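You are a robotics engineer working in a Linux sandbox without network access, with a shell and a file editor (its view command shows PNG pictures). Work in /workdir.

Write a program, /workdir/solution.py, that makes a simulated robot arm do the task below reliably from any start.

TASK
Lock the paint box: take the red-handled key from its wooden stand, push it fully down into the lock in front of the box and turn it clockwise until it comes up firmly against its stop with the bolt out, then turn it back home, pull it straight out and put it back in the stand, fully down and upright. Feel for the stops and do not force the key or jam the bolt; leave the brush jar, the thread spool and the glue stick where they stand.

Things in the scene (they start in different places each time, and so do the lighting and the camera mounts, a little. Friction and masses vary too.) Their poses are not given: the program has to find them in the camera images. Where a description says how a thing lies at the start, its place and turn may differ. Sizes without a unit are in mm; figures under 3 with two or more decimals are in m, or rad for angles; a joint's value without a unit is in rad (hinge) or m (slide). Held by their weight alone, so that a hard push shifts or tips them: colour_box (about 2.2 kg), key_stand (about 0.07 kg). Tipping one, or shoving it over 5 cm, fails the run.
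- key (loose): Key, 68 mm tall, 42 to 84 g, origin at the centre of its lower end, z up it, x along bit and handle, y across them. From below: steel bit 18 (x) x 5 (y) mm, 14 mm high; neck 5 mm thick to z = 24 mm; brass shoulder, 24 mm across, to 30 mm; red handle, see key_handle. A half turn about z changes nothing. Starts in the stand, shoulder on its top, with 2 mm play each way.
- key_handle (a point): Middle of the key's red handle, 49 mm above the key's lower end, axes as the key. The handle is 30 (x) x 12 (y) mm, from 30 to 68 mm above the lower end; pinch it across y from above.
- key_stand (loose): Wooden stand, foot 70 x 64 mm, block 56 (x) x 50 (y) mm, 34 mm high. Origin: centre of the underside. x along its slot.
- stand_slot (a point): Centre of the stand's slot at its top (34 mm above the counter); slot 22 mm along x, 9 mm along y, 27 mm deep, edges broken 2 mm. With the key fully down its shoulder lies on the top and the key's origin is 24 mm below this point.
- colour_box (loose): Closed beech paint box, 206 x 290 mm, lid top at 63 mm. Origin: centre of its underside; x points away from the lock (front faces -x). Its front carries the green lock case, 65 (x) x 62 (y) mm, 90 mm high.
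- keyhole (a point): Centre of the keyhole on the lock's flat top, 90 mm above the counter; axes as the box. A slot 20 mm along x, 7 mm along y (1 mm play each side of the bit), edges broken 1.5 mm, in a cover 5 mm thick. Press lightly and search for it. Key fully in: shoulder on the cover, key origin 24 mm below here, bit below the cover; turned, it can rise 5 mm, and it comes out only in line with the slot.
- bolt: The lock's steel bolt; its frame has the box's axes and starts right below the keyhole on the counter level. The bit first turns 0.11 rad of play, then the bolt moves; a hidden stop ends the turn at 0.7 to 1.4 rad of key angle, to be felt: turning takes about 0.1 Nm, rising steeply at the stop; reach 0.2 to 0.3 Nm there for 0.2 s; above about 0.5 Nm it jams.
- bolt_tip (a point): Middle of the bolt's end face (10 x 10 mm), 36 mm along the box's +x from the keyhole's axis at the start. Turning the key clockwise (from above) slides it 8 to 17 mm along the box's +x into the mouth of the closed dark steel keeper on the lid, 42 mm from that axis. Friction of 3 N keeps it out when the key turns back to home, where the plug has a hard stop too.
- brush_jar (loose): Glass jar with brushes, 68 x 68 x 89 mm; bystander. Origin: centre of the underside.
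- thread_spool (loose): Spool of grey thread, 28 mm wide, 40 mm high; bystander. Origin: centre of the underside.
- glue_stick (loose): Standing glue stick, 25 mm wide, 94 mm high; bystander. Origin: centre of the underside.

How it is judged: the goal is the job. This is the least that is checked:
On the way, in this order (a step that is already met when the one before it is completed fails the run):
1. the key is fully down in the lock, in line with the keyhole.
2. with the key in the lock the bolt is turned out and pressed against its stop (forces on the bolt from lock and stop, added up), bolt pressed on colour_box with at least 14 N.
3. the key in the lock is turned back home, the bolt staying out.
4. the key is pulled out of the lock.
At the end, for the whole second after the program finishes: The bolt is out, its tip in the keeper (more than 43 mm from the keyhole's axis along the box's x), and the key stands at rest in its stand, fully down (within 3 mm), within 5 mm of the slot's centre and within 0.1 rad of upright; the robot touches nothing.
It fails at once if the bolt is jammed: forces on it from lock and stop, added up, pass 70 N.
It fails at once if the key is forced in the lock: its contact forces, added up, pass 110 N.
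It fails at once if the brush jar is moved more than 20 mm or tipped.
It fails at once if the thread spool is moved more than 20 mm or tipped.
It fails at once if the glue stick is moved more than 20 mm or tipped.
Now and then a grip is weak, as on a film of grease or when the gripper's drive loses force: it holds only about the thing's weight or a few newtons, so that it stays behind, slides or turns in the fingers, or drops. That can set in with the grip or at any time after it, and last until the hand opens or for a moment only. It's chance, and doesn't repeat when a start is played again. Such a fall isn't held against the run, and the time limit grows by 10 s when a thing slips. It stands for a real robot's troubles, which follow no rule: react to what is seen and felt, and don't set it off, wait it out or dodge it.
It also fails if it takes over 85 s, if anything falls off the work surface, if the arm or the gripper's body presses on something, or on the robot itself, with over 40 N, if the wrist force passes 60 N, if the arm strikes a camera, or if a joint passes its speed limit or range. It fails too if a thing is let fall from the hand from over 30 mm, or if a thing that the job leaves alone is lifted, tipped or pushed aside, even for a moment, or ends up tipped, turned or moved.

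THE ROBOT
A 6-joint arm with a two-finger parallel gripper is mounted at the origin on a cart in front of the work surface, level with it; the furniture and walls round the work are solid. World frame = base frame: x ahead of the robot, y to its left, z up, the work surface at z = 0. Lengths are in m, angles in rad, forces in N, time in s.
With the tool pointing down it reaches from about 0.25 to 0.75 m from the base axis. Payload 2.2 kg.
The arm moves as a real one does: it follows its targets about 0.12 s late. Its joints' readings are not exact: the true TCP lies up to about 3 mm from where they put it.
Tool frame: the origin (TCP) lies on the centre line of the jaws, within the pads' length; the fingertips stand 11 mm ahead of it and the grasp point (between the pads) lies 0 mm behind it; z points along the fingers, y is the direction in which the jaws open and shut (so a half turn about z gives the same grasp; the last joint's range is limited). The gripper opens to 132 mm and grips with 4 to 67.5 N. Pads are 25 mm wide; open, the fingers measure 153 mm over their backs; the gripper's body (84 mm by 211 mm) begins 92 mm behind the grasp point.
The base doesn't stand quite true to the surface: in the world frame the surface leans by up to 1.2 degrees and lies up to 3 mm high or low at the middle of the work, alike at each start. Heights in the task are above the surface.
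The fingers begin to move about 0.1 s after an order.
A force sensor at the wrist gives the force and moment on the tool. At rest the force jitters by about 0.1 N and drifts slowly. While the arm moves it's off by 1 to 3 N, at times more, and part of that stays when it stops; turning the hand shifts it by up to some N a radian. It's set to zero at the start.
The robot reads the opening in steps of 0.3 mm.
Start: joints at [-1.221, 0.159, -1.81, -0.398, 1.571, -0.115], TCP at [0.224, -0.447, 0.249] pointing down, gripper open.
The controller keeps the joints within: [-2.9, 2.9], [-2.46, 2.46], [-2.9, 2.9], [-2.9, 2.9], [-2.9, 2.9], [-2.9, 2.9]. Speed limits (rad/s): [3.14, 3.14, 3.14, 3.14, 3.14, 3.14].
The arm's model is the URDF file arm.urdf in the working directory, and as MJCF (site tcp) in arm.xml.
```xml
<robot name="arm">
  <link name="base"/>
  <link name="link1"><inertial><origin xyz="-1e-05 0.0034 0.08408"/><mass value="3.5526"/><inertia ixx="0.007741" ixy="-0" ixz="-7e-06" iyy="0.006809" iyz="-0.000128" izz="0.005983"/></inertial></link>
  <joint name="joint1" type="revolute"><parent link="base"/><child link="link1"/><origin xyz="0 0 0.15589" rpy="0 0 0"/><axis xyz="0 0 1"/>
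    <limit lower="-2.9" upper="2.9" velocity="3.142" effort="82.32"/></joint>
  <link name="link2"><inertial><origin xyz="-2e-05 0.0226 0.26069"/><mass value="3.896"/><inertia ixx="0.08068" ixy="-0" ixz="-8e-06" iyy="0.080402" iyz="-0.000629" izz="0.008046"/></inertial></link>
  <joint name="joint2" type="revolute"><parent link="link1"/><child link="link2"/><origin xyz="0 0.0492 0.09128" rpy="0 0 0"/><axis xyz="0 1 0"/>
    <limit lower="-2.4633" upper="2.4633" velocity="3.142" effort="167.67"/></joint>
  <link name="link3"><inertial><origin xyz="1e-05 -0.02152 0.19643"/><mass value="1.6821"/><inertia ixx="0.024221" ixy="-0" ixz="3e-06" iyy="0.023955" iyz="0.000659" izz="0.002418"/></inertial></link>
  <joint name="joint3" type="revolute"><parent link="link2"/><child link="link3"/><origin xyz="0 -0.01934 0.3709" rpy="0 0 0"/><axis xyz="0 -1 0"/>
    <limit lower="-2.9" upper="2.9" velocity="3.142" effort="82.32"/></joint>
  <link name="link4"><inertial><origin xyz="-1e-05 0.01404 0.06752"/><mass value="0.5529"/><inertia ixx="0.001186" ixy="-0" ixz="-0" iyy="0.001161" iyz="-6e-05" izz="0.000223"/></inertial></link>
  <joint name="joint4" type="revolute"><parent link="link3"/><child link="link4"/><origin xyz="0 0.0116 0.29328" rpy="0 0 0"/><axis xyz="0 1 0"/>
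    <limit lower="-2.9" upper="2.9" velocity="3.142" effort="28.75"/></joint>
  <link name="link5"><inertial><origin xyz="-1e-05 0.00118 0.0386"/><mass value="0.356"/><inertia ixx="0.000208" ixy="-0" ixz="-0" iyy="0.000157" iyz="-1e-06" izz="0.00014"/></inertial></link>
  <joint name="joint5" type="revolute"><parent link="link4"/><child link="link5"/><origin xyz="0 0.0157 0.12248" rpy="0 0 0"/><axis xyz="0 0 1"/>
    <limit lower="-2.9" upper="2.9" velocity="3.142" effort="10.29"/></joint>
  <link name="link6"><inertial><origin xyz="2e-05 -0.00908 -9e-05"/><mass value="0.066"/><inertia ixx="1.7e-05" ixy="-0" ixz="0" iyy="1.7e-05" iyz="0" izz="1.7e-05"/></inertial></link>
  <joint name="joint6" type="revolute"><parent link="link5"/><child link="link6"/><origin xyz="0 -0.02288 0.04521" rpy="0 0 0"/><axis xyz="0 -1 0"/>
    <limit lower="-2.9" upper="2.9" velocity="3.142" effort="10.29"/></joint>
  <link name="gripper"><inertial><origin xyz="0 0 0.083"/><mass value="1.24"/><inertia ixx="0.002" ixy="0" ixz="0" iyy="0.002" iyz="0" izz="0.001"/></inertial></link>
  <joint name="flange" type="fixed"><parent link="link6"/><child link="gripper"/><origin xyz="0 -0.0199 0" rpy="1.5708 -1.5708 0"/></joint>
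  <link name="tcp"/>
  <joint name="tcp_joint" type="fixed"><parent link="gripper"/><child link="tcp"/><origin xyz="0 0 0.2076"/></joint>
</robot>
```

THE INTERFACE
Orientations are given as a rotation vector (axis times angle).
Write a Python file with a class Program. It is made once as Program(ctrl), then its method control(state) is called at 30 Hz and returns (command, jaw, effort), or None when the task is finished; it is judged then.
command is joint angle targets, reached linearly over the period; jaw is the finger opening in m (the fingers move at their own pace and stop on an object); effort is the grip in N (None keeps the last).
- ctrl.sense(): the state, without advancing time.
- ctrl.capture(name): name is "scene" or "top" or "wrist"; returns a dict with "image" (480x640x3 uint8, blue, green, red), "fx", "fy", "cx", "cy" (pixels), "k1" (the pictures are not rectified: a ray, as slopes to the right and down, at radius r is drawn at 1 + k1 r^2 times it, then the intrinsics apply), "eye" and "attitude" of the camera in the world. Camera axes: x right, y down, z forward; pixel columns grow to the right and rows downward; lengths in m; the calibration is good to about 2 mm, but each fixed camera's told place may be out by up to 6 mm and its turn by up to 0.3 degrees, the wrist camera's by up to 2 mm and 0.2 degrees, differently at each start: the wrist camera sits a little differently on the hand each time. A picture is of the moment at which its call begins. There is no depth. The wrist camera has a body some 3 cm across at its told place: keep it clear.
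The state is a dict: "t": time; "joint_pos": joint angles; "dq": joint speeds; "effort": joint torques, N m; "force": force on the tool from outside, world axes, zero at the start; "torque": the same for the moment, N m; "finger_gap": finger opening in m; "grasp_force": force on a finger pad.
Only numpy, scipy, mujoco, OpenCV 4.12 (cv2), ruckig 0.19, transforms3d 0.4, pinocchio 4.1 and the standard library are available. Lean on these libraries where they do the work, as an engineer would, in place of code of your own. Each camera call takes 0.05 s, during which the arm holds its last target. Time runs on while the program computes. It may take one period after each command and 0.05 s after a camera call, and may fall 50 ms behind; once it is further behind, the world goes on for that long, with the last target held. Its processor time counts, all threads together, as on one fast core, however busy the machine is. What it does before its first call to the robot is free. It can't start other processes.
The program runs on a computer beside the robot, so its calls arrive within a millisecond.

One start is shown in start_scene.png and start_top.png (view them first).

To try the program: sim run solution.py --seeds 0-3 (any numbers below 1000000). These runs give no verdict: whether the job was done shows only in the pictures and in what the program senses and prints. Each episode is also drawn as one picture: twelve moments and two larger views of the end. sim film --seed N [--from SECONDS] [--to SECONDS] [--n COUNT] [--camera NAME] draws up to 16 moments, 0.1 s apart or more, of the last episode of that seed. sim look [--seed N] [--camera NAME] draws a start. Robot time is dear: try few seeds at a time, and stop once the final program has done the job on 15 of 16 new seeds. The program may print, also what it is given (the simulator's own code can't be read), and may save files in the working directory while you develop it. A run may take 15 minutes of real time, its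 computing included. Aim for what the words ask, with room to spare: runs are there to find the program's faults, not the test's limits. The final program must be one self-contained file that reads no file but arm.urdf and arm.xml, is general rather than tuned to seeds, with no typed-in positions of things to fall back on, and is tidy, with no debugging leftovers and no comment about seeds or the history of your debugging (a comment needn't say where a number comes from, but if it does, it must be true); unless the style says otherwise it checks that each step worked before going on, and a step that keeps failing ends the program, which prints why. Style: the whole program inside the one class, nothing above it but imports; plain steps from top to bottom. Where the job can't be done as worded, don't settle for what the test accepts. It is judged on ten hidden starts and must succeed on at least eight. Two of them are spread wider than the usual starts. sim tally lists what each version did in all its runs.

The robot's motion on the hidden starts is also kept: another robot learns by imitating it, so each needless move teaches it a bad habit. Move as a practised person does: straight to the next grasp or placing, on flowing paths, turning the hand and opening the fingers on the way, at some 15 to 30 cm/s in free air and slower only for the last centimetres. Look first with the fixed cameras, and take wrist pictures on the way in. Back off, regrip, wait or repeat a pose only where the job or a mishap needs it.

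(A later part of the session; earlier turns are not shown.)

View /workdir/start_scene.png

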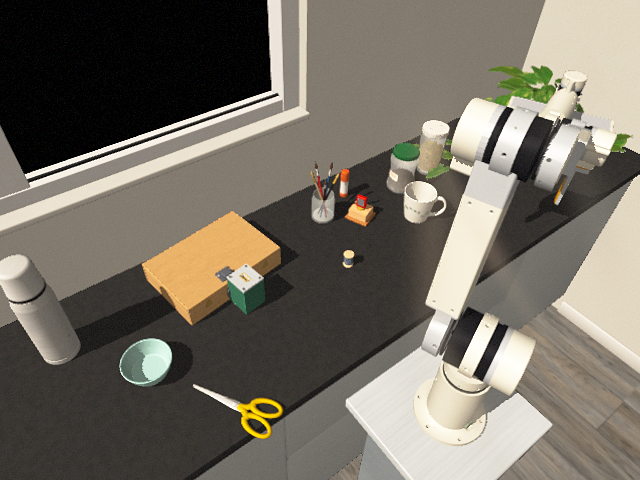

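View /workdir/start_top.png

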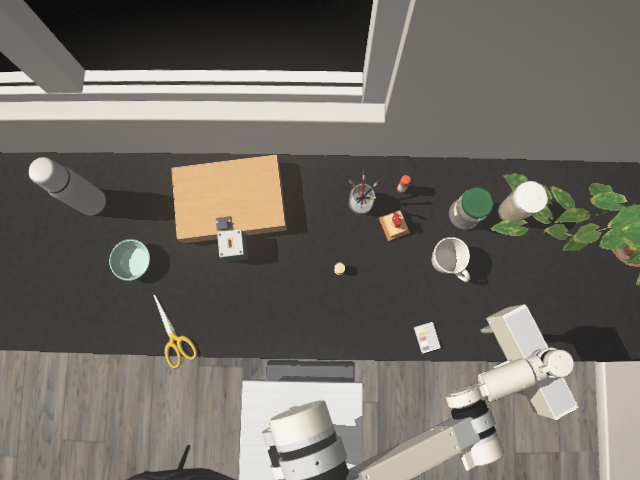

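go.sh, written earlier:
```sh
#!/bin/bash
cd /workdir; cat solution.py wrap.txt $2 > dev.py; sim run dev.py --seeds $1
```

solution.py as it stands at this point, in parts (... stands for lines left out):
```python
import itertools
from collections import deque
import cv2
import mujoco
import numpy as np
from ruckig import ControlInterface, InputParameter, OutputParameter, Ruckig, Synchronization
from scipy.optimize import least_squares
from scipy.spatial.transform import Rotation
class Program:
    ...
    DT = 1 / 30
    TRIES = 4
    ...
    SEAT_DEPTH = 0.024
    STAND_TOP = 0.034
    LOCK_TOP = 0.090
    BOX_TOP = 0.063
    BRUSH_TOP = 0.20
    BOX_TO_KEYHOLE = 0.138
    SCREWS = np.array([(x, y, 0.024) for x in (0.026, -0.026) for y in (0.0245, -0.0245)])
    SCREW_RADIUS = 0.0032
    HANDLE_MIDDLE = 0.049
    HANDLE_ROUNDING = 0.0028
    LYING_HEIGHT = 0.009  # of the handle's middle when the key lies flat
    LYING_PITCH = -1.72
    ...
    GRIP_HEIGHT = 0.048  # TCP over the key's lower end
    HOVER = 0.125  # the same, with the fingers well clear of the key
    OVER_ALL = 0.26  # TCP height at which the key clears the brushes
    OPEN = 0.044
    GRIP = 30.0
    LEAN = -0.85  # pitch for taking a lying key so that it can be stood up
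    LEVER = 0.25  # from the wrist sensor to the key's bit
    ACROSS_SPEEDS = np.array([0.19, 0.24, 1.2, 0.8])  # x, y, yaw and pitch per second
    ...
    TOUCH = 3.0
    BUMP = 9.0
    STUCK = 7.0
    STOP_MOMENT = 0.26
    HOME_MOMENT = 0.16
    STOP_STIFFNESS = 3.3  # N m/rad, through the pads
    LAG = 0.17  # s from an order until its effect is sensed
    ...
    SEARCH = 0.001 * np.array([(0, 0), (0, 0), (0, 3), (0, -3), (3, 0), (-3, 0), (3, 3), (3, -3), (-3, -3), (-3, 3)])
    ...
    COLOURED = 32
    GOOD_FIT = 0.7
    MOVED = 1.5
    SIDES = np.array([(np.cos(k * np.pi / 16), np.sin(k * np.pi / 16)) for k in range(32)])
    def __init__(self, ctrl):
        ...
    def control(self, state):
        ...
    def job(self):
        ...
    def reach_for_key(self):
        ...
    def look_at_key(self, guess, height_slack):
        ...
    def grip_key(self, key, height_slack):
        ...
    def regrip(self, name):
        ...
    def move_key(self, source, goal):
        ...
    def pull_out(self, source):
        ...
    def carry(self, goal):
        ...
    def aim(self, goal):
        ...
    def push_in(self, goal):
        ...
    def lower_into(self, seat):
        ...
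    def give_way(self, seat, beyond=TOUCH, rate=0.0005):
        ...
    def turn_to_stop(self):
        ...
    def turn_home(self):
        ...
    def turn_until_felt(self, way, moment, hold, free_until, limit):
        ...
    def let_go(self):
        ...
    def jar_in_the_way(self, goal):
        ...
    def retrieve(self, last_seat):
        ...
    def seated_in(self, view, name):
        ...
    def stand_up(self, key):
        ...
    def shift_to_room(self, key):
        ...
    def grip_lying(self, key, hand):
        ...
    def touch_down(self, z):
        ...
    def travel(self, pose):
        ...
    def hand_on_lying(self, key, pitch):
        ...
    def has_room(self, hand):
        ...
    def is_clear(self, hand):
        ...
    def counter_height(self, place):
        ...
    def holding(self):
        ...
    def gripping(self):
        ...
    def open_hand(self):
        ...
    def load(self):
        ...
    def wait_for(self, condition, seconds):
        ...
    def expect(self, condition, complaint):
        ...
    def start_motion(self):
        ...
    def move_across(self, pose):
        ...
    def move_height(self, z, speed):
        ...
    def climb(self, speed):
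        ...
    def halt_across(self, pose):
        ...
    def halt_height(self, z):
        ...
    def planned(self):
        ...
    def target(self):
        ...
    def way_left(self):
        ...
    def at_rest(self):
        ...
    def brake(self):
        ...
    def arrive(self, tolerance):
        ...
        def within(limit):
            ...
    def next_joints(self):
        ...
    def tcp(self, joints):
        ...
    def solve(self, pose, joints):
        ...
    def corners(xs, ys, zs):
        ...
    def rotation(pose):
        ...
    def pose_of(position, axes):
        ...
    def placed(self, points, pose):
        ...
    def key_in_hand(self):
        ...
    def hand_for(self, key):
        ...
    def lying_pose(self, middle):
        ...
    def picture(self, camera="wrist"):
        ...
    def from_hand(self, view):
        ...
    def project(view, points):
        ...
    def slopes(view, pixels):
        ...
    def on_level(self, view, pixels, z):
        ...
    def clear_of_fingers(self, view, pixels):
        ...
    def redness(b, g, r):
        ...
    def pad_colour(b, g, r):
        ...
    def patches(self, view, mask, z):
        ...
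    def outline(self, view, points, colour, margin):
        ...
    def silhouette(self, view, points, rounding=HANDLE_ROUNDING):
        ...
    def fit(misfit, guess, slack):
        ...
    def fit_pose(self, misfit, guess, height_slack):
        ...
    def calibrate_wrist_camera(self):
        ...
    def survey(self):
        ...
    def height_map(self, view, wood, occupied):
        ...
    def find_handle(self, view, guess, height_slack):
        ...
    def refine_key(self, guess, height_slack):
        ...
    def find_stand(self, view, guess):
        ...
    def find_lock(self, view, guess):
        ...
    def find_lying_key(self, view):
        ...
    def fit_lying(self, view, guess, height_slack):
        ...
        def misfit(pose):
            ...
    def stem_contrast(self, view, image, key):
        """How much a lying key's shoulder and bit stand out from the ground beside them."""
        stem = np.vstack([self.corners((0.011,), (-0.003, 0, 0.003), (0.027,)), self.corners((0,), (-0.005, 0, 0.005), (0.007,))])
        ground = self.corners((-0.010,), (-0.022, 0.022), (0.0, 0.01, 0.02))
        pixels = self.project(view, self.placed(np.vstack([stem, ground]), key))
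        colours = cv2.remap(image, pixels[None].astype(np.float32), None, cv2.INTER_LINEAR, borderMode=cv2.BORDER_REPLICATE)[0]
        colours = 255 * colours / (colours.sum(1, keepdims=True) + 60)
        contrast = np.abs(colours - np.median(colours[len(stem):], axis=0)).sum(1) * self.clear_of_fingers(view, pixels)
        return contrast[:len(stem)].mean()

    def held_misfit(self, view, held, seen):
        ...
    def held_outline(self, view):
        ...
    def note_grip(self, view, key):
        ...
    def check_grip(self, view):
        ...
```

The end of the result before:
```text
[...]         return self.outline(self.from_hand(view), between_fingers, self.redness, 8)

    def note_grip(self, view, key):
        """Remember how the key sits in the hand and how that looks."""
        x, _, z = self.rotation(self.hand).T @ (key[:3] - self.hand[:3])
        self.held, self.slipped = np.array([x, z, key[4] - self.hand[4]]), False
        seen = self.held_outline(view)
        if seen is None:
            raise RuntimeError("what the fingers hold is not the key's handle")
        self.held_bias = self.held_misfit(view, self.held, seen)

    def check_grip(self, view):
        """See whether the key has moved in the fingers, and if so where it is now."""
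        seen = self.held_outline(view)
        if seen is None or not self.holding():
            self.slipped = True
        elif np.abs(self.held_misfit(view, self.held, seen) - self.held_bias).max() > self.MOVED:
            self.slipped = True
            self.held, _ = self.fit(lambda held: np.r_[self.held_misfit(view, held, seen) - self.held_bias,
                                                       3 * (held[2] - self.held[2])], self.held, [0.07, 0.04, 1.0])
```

```bash
cd /workdir && python - <<'E'
s=open('solution.py').read()
s=s.replace("""        stem = np.vstack([self.corners((0.011,), (-0.003, 0, 0.003), (0.027,)), self.corners((0,), (-0.005, 0, 0.005), (0.007,))])
""","""        stem = np.vstack([self.corners((0.011,), (-0.003, 0, 0.003), (0.027,)),
                          self.corners((0,), (-0.005, 0, 0.005), (0.007,))])
""")
s=s.replace("""        colours = cv2.remap(image, pixels[None].astype(np.float32), None, cv2.INTER_LINEAR, borderMode=cv2.BORDER_REPLICATE)[0]
""","""        colours = cv2.remap(image, pixels[None].astype(np.float32), None, cv2.INTER_LINEAR,
                            borderMode=cv2.BORDER_REPLICATE)[0]
""")
open('solution.py','w').write(s)
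E
sim run solution.py --seeds 100-103
```

```text
seed 100: ran (22.17 s)
  peaks (forces smoothed over 0.04 s; joint_speed as a share of its limit): {'wrist_N': 5.51, 'joint_speed': 0.31}
  printed:
    The bolt is against its stop at 1.37 rad.
    The box is locked and the key is back in its stand.
seed 101: ran (22.85 s)
  peaks (forces smoothed over 0.04 s; joint_speed as a share of its limit): {'wrist_N': 6.9, 'joint_speed': 0.31}
  printed:
    The bolt is against its stop at 1.34 rad.
    The box is locked and the key is back in its stand.
seed 102: ran (22.98 s)
  peaks (forces smoothed over 0.04 s; joint_speed as a share of its limit): {'wrist_N': 5.3, 'joint_speed': 0.3}
  printed:
    The bolt is against its stop at 1.29 rad.
    The box is locked and the key is back in its stand.
seed 103: ran (20.67 s)
  peaks (forces smoothed over 0.04 s; joint_speed as a share of its limit): {'wrist_N': 5.27, 'joint_speed': 0.3}
  printed:
    The bolt is against its stop at 0.98 rad.
    The box is locked and the key is back in its stand.
seed 100 drawn, picture: /workdir/pics/film_56_100.png
seed 101 drawn, picture: /workdir/pics/film_56_101.png
seed 102 drawn, picture: /workdir/pics/film_56_102.png
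seed 103 drawn, picture: /workdir/pics/film_56_103.png
4 run
```

View /workdir/pics/film_56_100.png

View /workdir/pics/film_56_103.png

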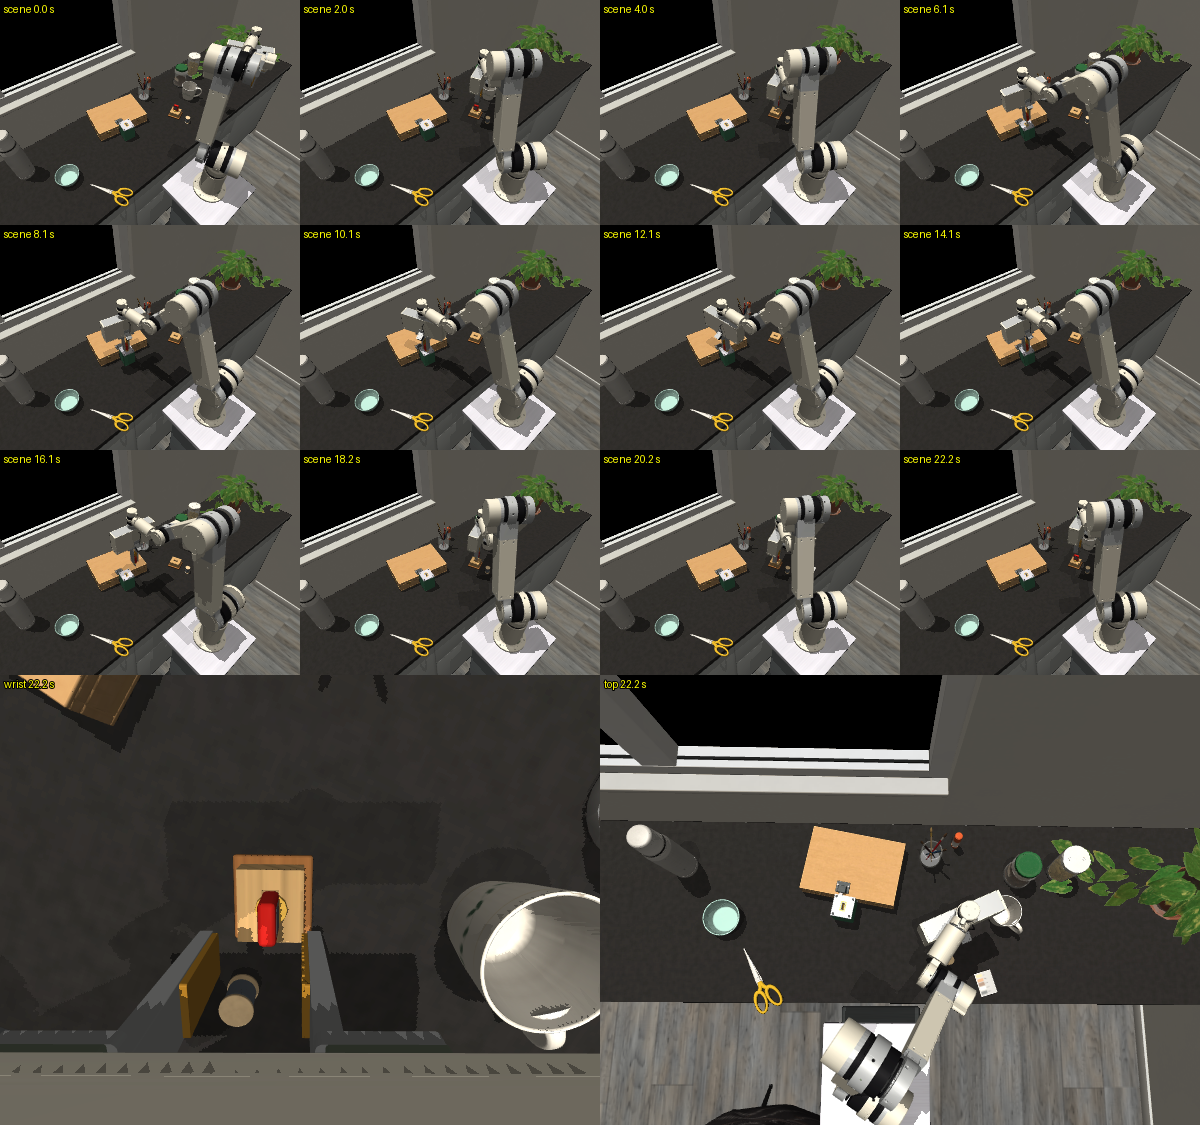

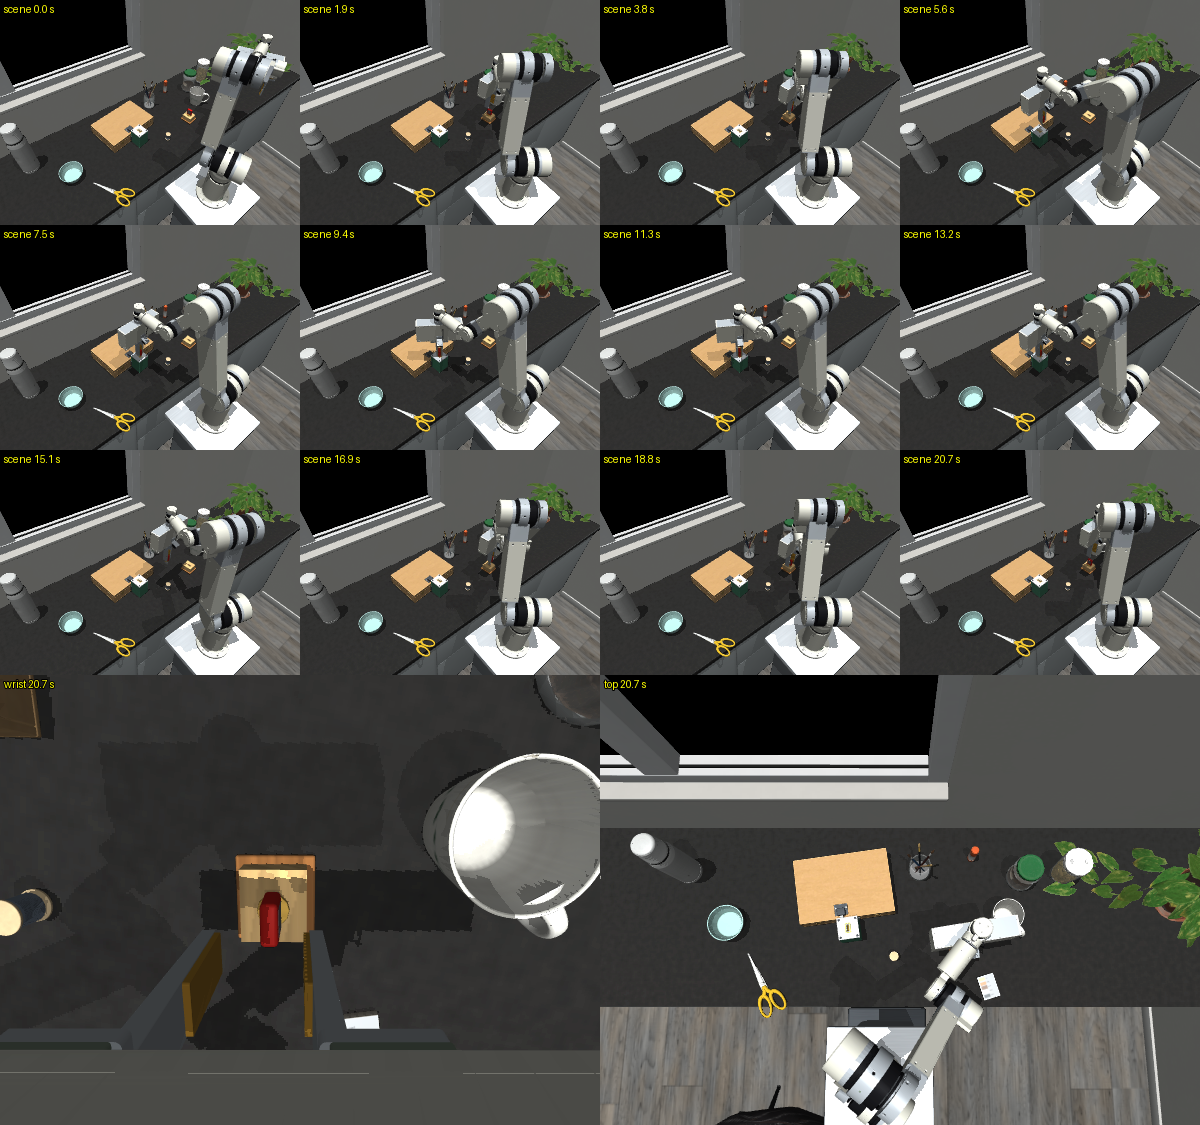

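```bash
cd /workdir && sim run solution.py --seeds 104-109
```

```text
seed 104: ran (24.38 s)
  peaks (forces smoothed over 0.04 s; joint_speed as a share of its limit): {'wrist_N': 5.52, 'joint_speed': 0.31}
  printed:
    Taking the key again in the stand.
    The bolt is against its stop at 1.44 rad.
    The box is locked and the key is back in its stand.
seed 105: ran (22.32 s)
  peaks (forces smoothed over 0.04 s; joint_speed as a share of its limit): {'wrist_N': 6.22, 'joint_speed': 0.3}
  printed:
    The bolt is against its stop at 1.04 rad.
    The box is locked and the key is back in its stand.
seed 106: ran (11.75 s)
  peaks (forces smoothed over 0.04 s; joint_speed as a share of its limit): {'wrist_N': 9.05, 'joint_speed': 0.26}
  printed:
    Taking the key again in the stand.
    Stopped at 10.4 s: the key is not standing where it should be.
seed 107: ran (21.85 s)
  peaks (forces smoothed over 0.04 s; joint_speed as a share of its limit): {'wrist_N': 5.3, 'joint_speed': 0.31}
  printed:
    Taking the key again in the stand.
    The bolt is against its stop at 1.28 rad.
    The box is locked and the key is back in its stand.
seed 108: ran (20.45 s)
  peaks (forces smoothed over 0.04 s; joint_speed as a share of its limit): {'wrist_N': 4.76, 'joint_speed': 0.3}
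  printed:
    The bolt is against its stop at 1.06 rad.
    The box is locked and the key is back in its stand.
seed 109: ran (22.65 s)
  peaks (forces smoothed over 0.04 s; joint_speed as a share of its limit): {'wrist_N': 5.15, 'joint_speed': 0.31}
  printed:
    The bolt is against its stop at 1.38 rad.
    The box is locked and the key is back in its stand.
seed 104 drawn, picture: /workdir/pics/film_62_104.png
seed 105 drawn, picture: /workdir/pics/film_62_105.png
seed 106 drawn, picture: /workdir/pics/film_62_106.png
seed 107 drawn, picture: /workdir/pics/film_62_107.png
seed 108 drawn, picture: /workdir/pics/film_62_108.png
seed 109 drawn, picture: /workdir/pics/film_62_109.png
6 run
```

View /workdir/pics/film_62_106.png

```bash
cd /workdir && sim film --seed 106 --from 2.6 --to 10.5 --n 16 --camera wrist
```

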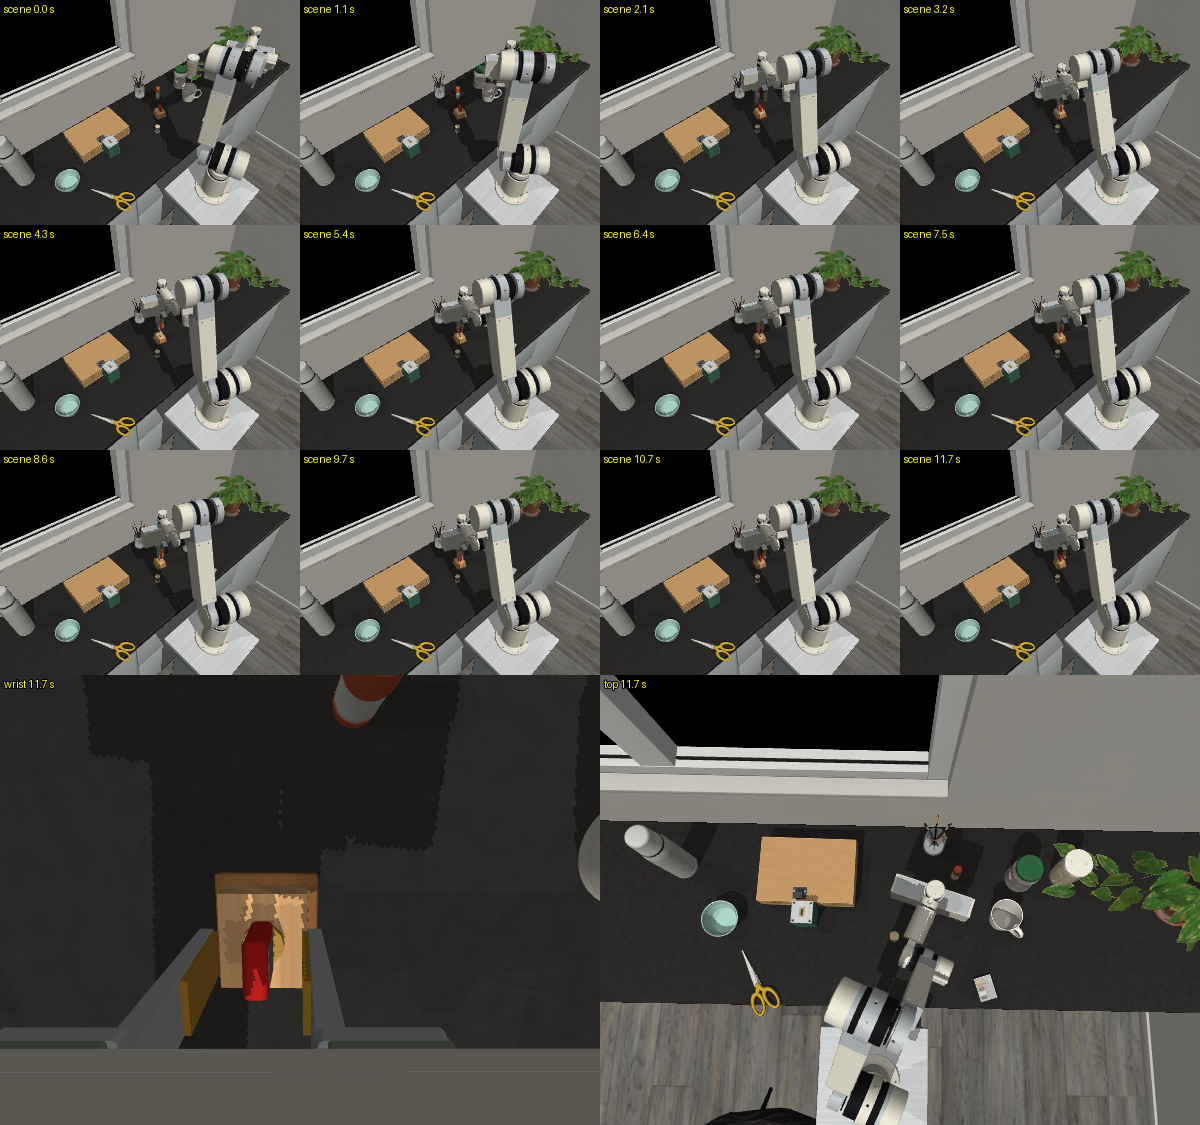

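```text
picture: /workdir/pics/part_1_106.png
```

View /workdir/pics/part_1_106.png

```bash
cd /workdir && cat go.sh wrap.txt; cat off.py; cat weak.txt
```

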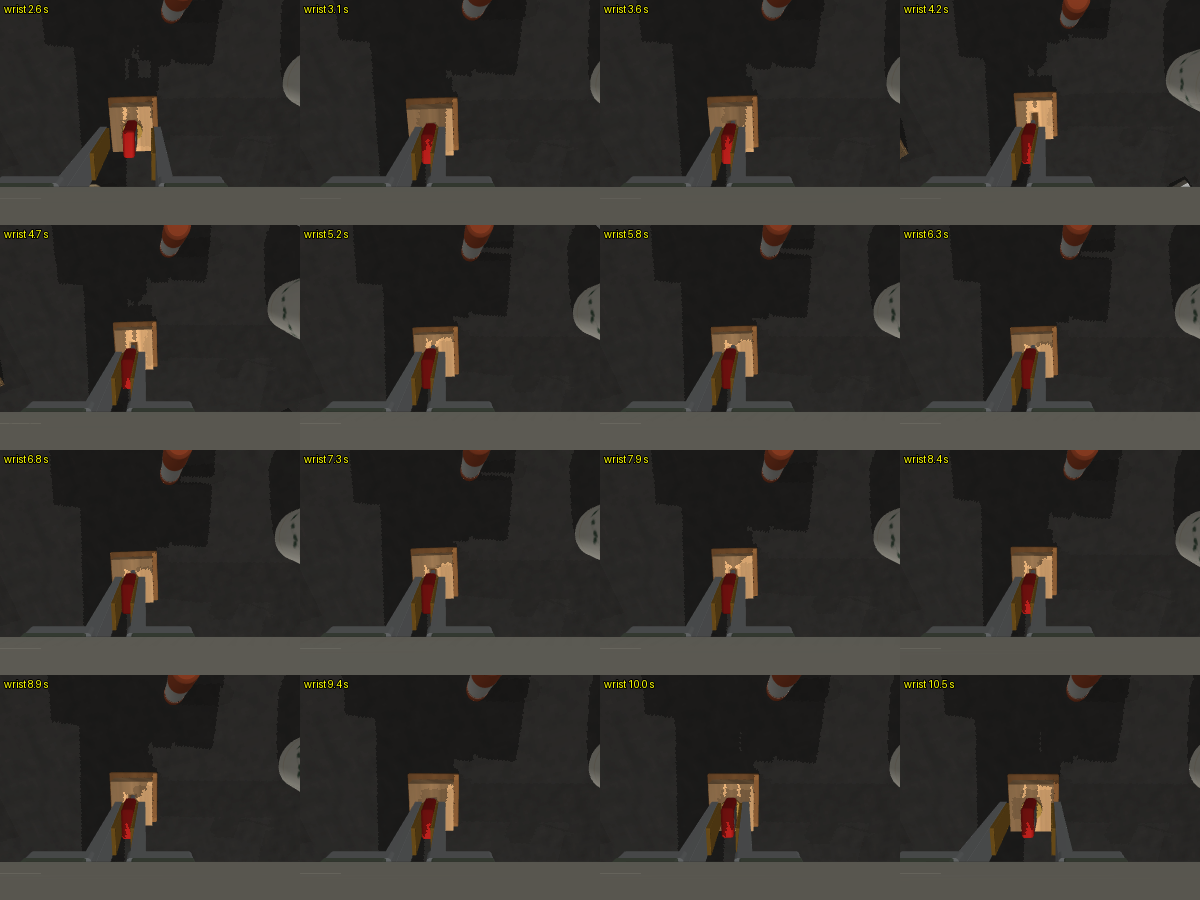

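```text
#!/bin/bash
cd /workdir; cat solution.py wrap.txt $2 > dev.py; sim run dev.py --seeds $1


import pickle as _pk, time as _tm
_Base = Program
class _Ctl:
    def __init__(s, c, pics): s.c, s.pics = c, pics
    def sense(s): return s.c.sense()
    def capture(s, n):
        st = s.c.sense(); v = s.c.capture(n); s.pics.append(dict(v, st=st, name=n)); return v
class Program(_Base):
    def __init__(s, ctrl):
        np.set_printoptions(suppress=True, linewidth=170)
        s._log, s._pics, s._errs = [], [], []
        _Base.__init__(s, _Ctl(ctrl, s._pics))
    def _save(s):
        n = 'data/run_%d.pkl' % (_tm.time_ns() // 1000 % 10**10)
        T = np.array([l['torque'][2] for l in s._log] + [0]) - s.tare[5]
        print('LOG', n, 'Mz max %.3f min %.3f, s over 0.2: %.2f' % (T.max(), T.min(), (T > .2).sum() / 30), 'fits', ' '.join(s._errs))
        _pk.dump((s._log, s._pics), open(n, 'wb'))
    def fit(s, *a):
        r = _Base.fit(*a); s._errs.append('%.2f' % r[1]); return r
    def check_grip(s, v):
        h = s.held.copy(); _Base.check_grip(s, v)
        if (h != s.held).any(): print(' SLIP %.1f' % s.state['t'], (h * 1e3).round(1), (s.held * 1e3).round(1))
    def lower_into(s, seat):
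        a = seat.copy(); yield from _Base.lower_into(s, seat)
        print(' lowered %.1f' % s.state['t'], (a * 1e3).round(1), ((s.key_in_hand() - a) * 1e3).round(1))
    def find_lying_key(s, v):
        k = _Base.find_lying_key(s, v); s._errs = []; print(' lying %.1f' % s.state['t'], k if k is None else (k * 1e3).round(1)); return k
    def jar_in_the_way(s, g):
        r = _Base.jar_in_the_way(s, g)
        if r: print(' HIGH route')
        return r
    def control(s, st):
        try: r = _Base.control(s, st)
        except Exception:
            s._save(); raise
        if r is None or st['t'] > 84 or np.linalg.norm(st['force']) > 45:
            s._save(); return None
        s._log.append(dict(st, cmd=s.planned(), hand=s.hand, qc=r[0], jaw=r[1]))
        return r
from lib import *
import sys,time
np.set_printoptions(suppress=True,linewidth=170)
from solution import Program
class C:
    def capture(s,n): return dict(s.v)
def make(pics):
    c=C(); p=Program(c)
    def pic(i):
        c.v=pics[i]; p.state=pics[i]['st']; p.hand=p.pose_of(*p.tcp(p.state['joint_pos'])); return p.picture(pics[i]['name'])
    c.v=pics[0]; p.state=pics[0]['st']; p.calibrate_wrist_camera(); c.v=pics[1]; p.survey()
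    return p,pic
if __name__=='__main__':
  for f in sorted(glob.glob('data/run_*')):
    log,pics=pickle.load(open(f,'rb')); p,pic=make(pics)
    k=p.seats['stand']; V=[]
    for i in (2,3,4,5):
        v=pic(i); t=time.process_time(); k=p.find_handle(v,k,V,.1); print(time.process_time()-t)
    p.find_handle(pic(5),k,[])
    for i in (2,3,4,12,13):
        v=pic(i); t=time.process_time(); p.find_stand(v,k+[.002,-.002,0,.1,0],[]); print(time.process_time()-t)
    V=[]
    for i in (8,9):
        v=pic(i); t=time.process_time(); p.find_lock(v,p.seats['lock'],V); print(time.process_time()-t)
    p.note_grip(pic(6),[0,-.048,0])
    for i in range(7,14): p.check_grip(pic(i))
_B2 = Program
class Program(_B2):
    _mode = None; _done = (); _ph = ''
    def jar_in_the_way(s, g): return True
    def pull_out(s, src):
        if src not in s._done: s._done += (src,); s._mode = 'loose'
        return (yield from _B2.pull_out(s, src))
    def control(s, st):
        if s._mode == 'loose' and s.jaw == 0:
            gone = s.key_in_hand()[2] - min(v[2] for k, v in s.seats.items() if k == s._done[-1]) > .031
            if not gone: st = dict(st, grasp_force=30., finger_gap=.0119)
            else: s._mode = None
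        r = _B2.control(s, st)
        if r is None: return None
        if 'lock' in s.seats and s.hand[1] > 0 and s.hand[2] < .12:
            a = s.seats['lock'][3] - s.hand[3]
            if a > .7 and 'turn' not in s._done: s._done += ('turn',); s._mode = 'drive'
        if r[1] > 0: s._mode = None
        if s._mode == 'loose' and s.planned()[2] > s.hand[2] + .0005: return r[0], .0135, r[2]
        if s._mode == 'drive': return r[0], r[1], 4.
        return r
```

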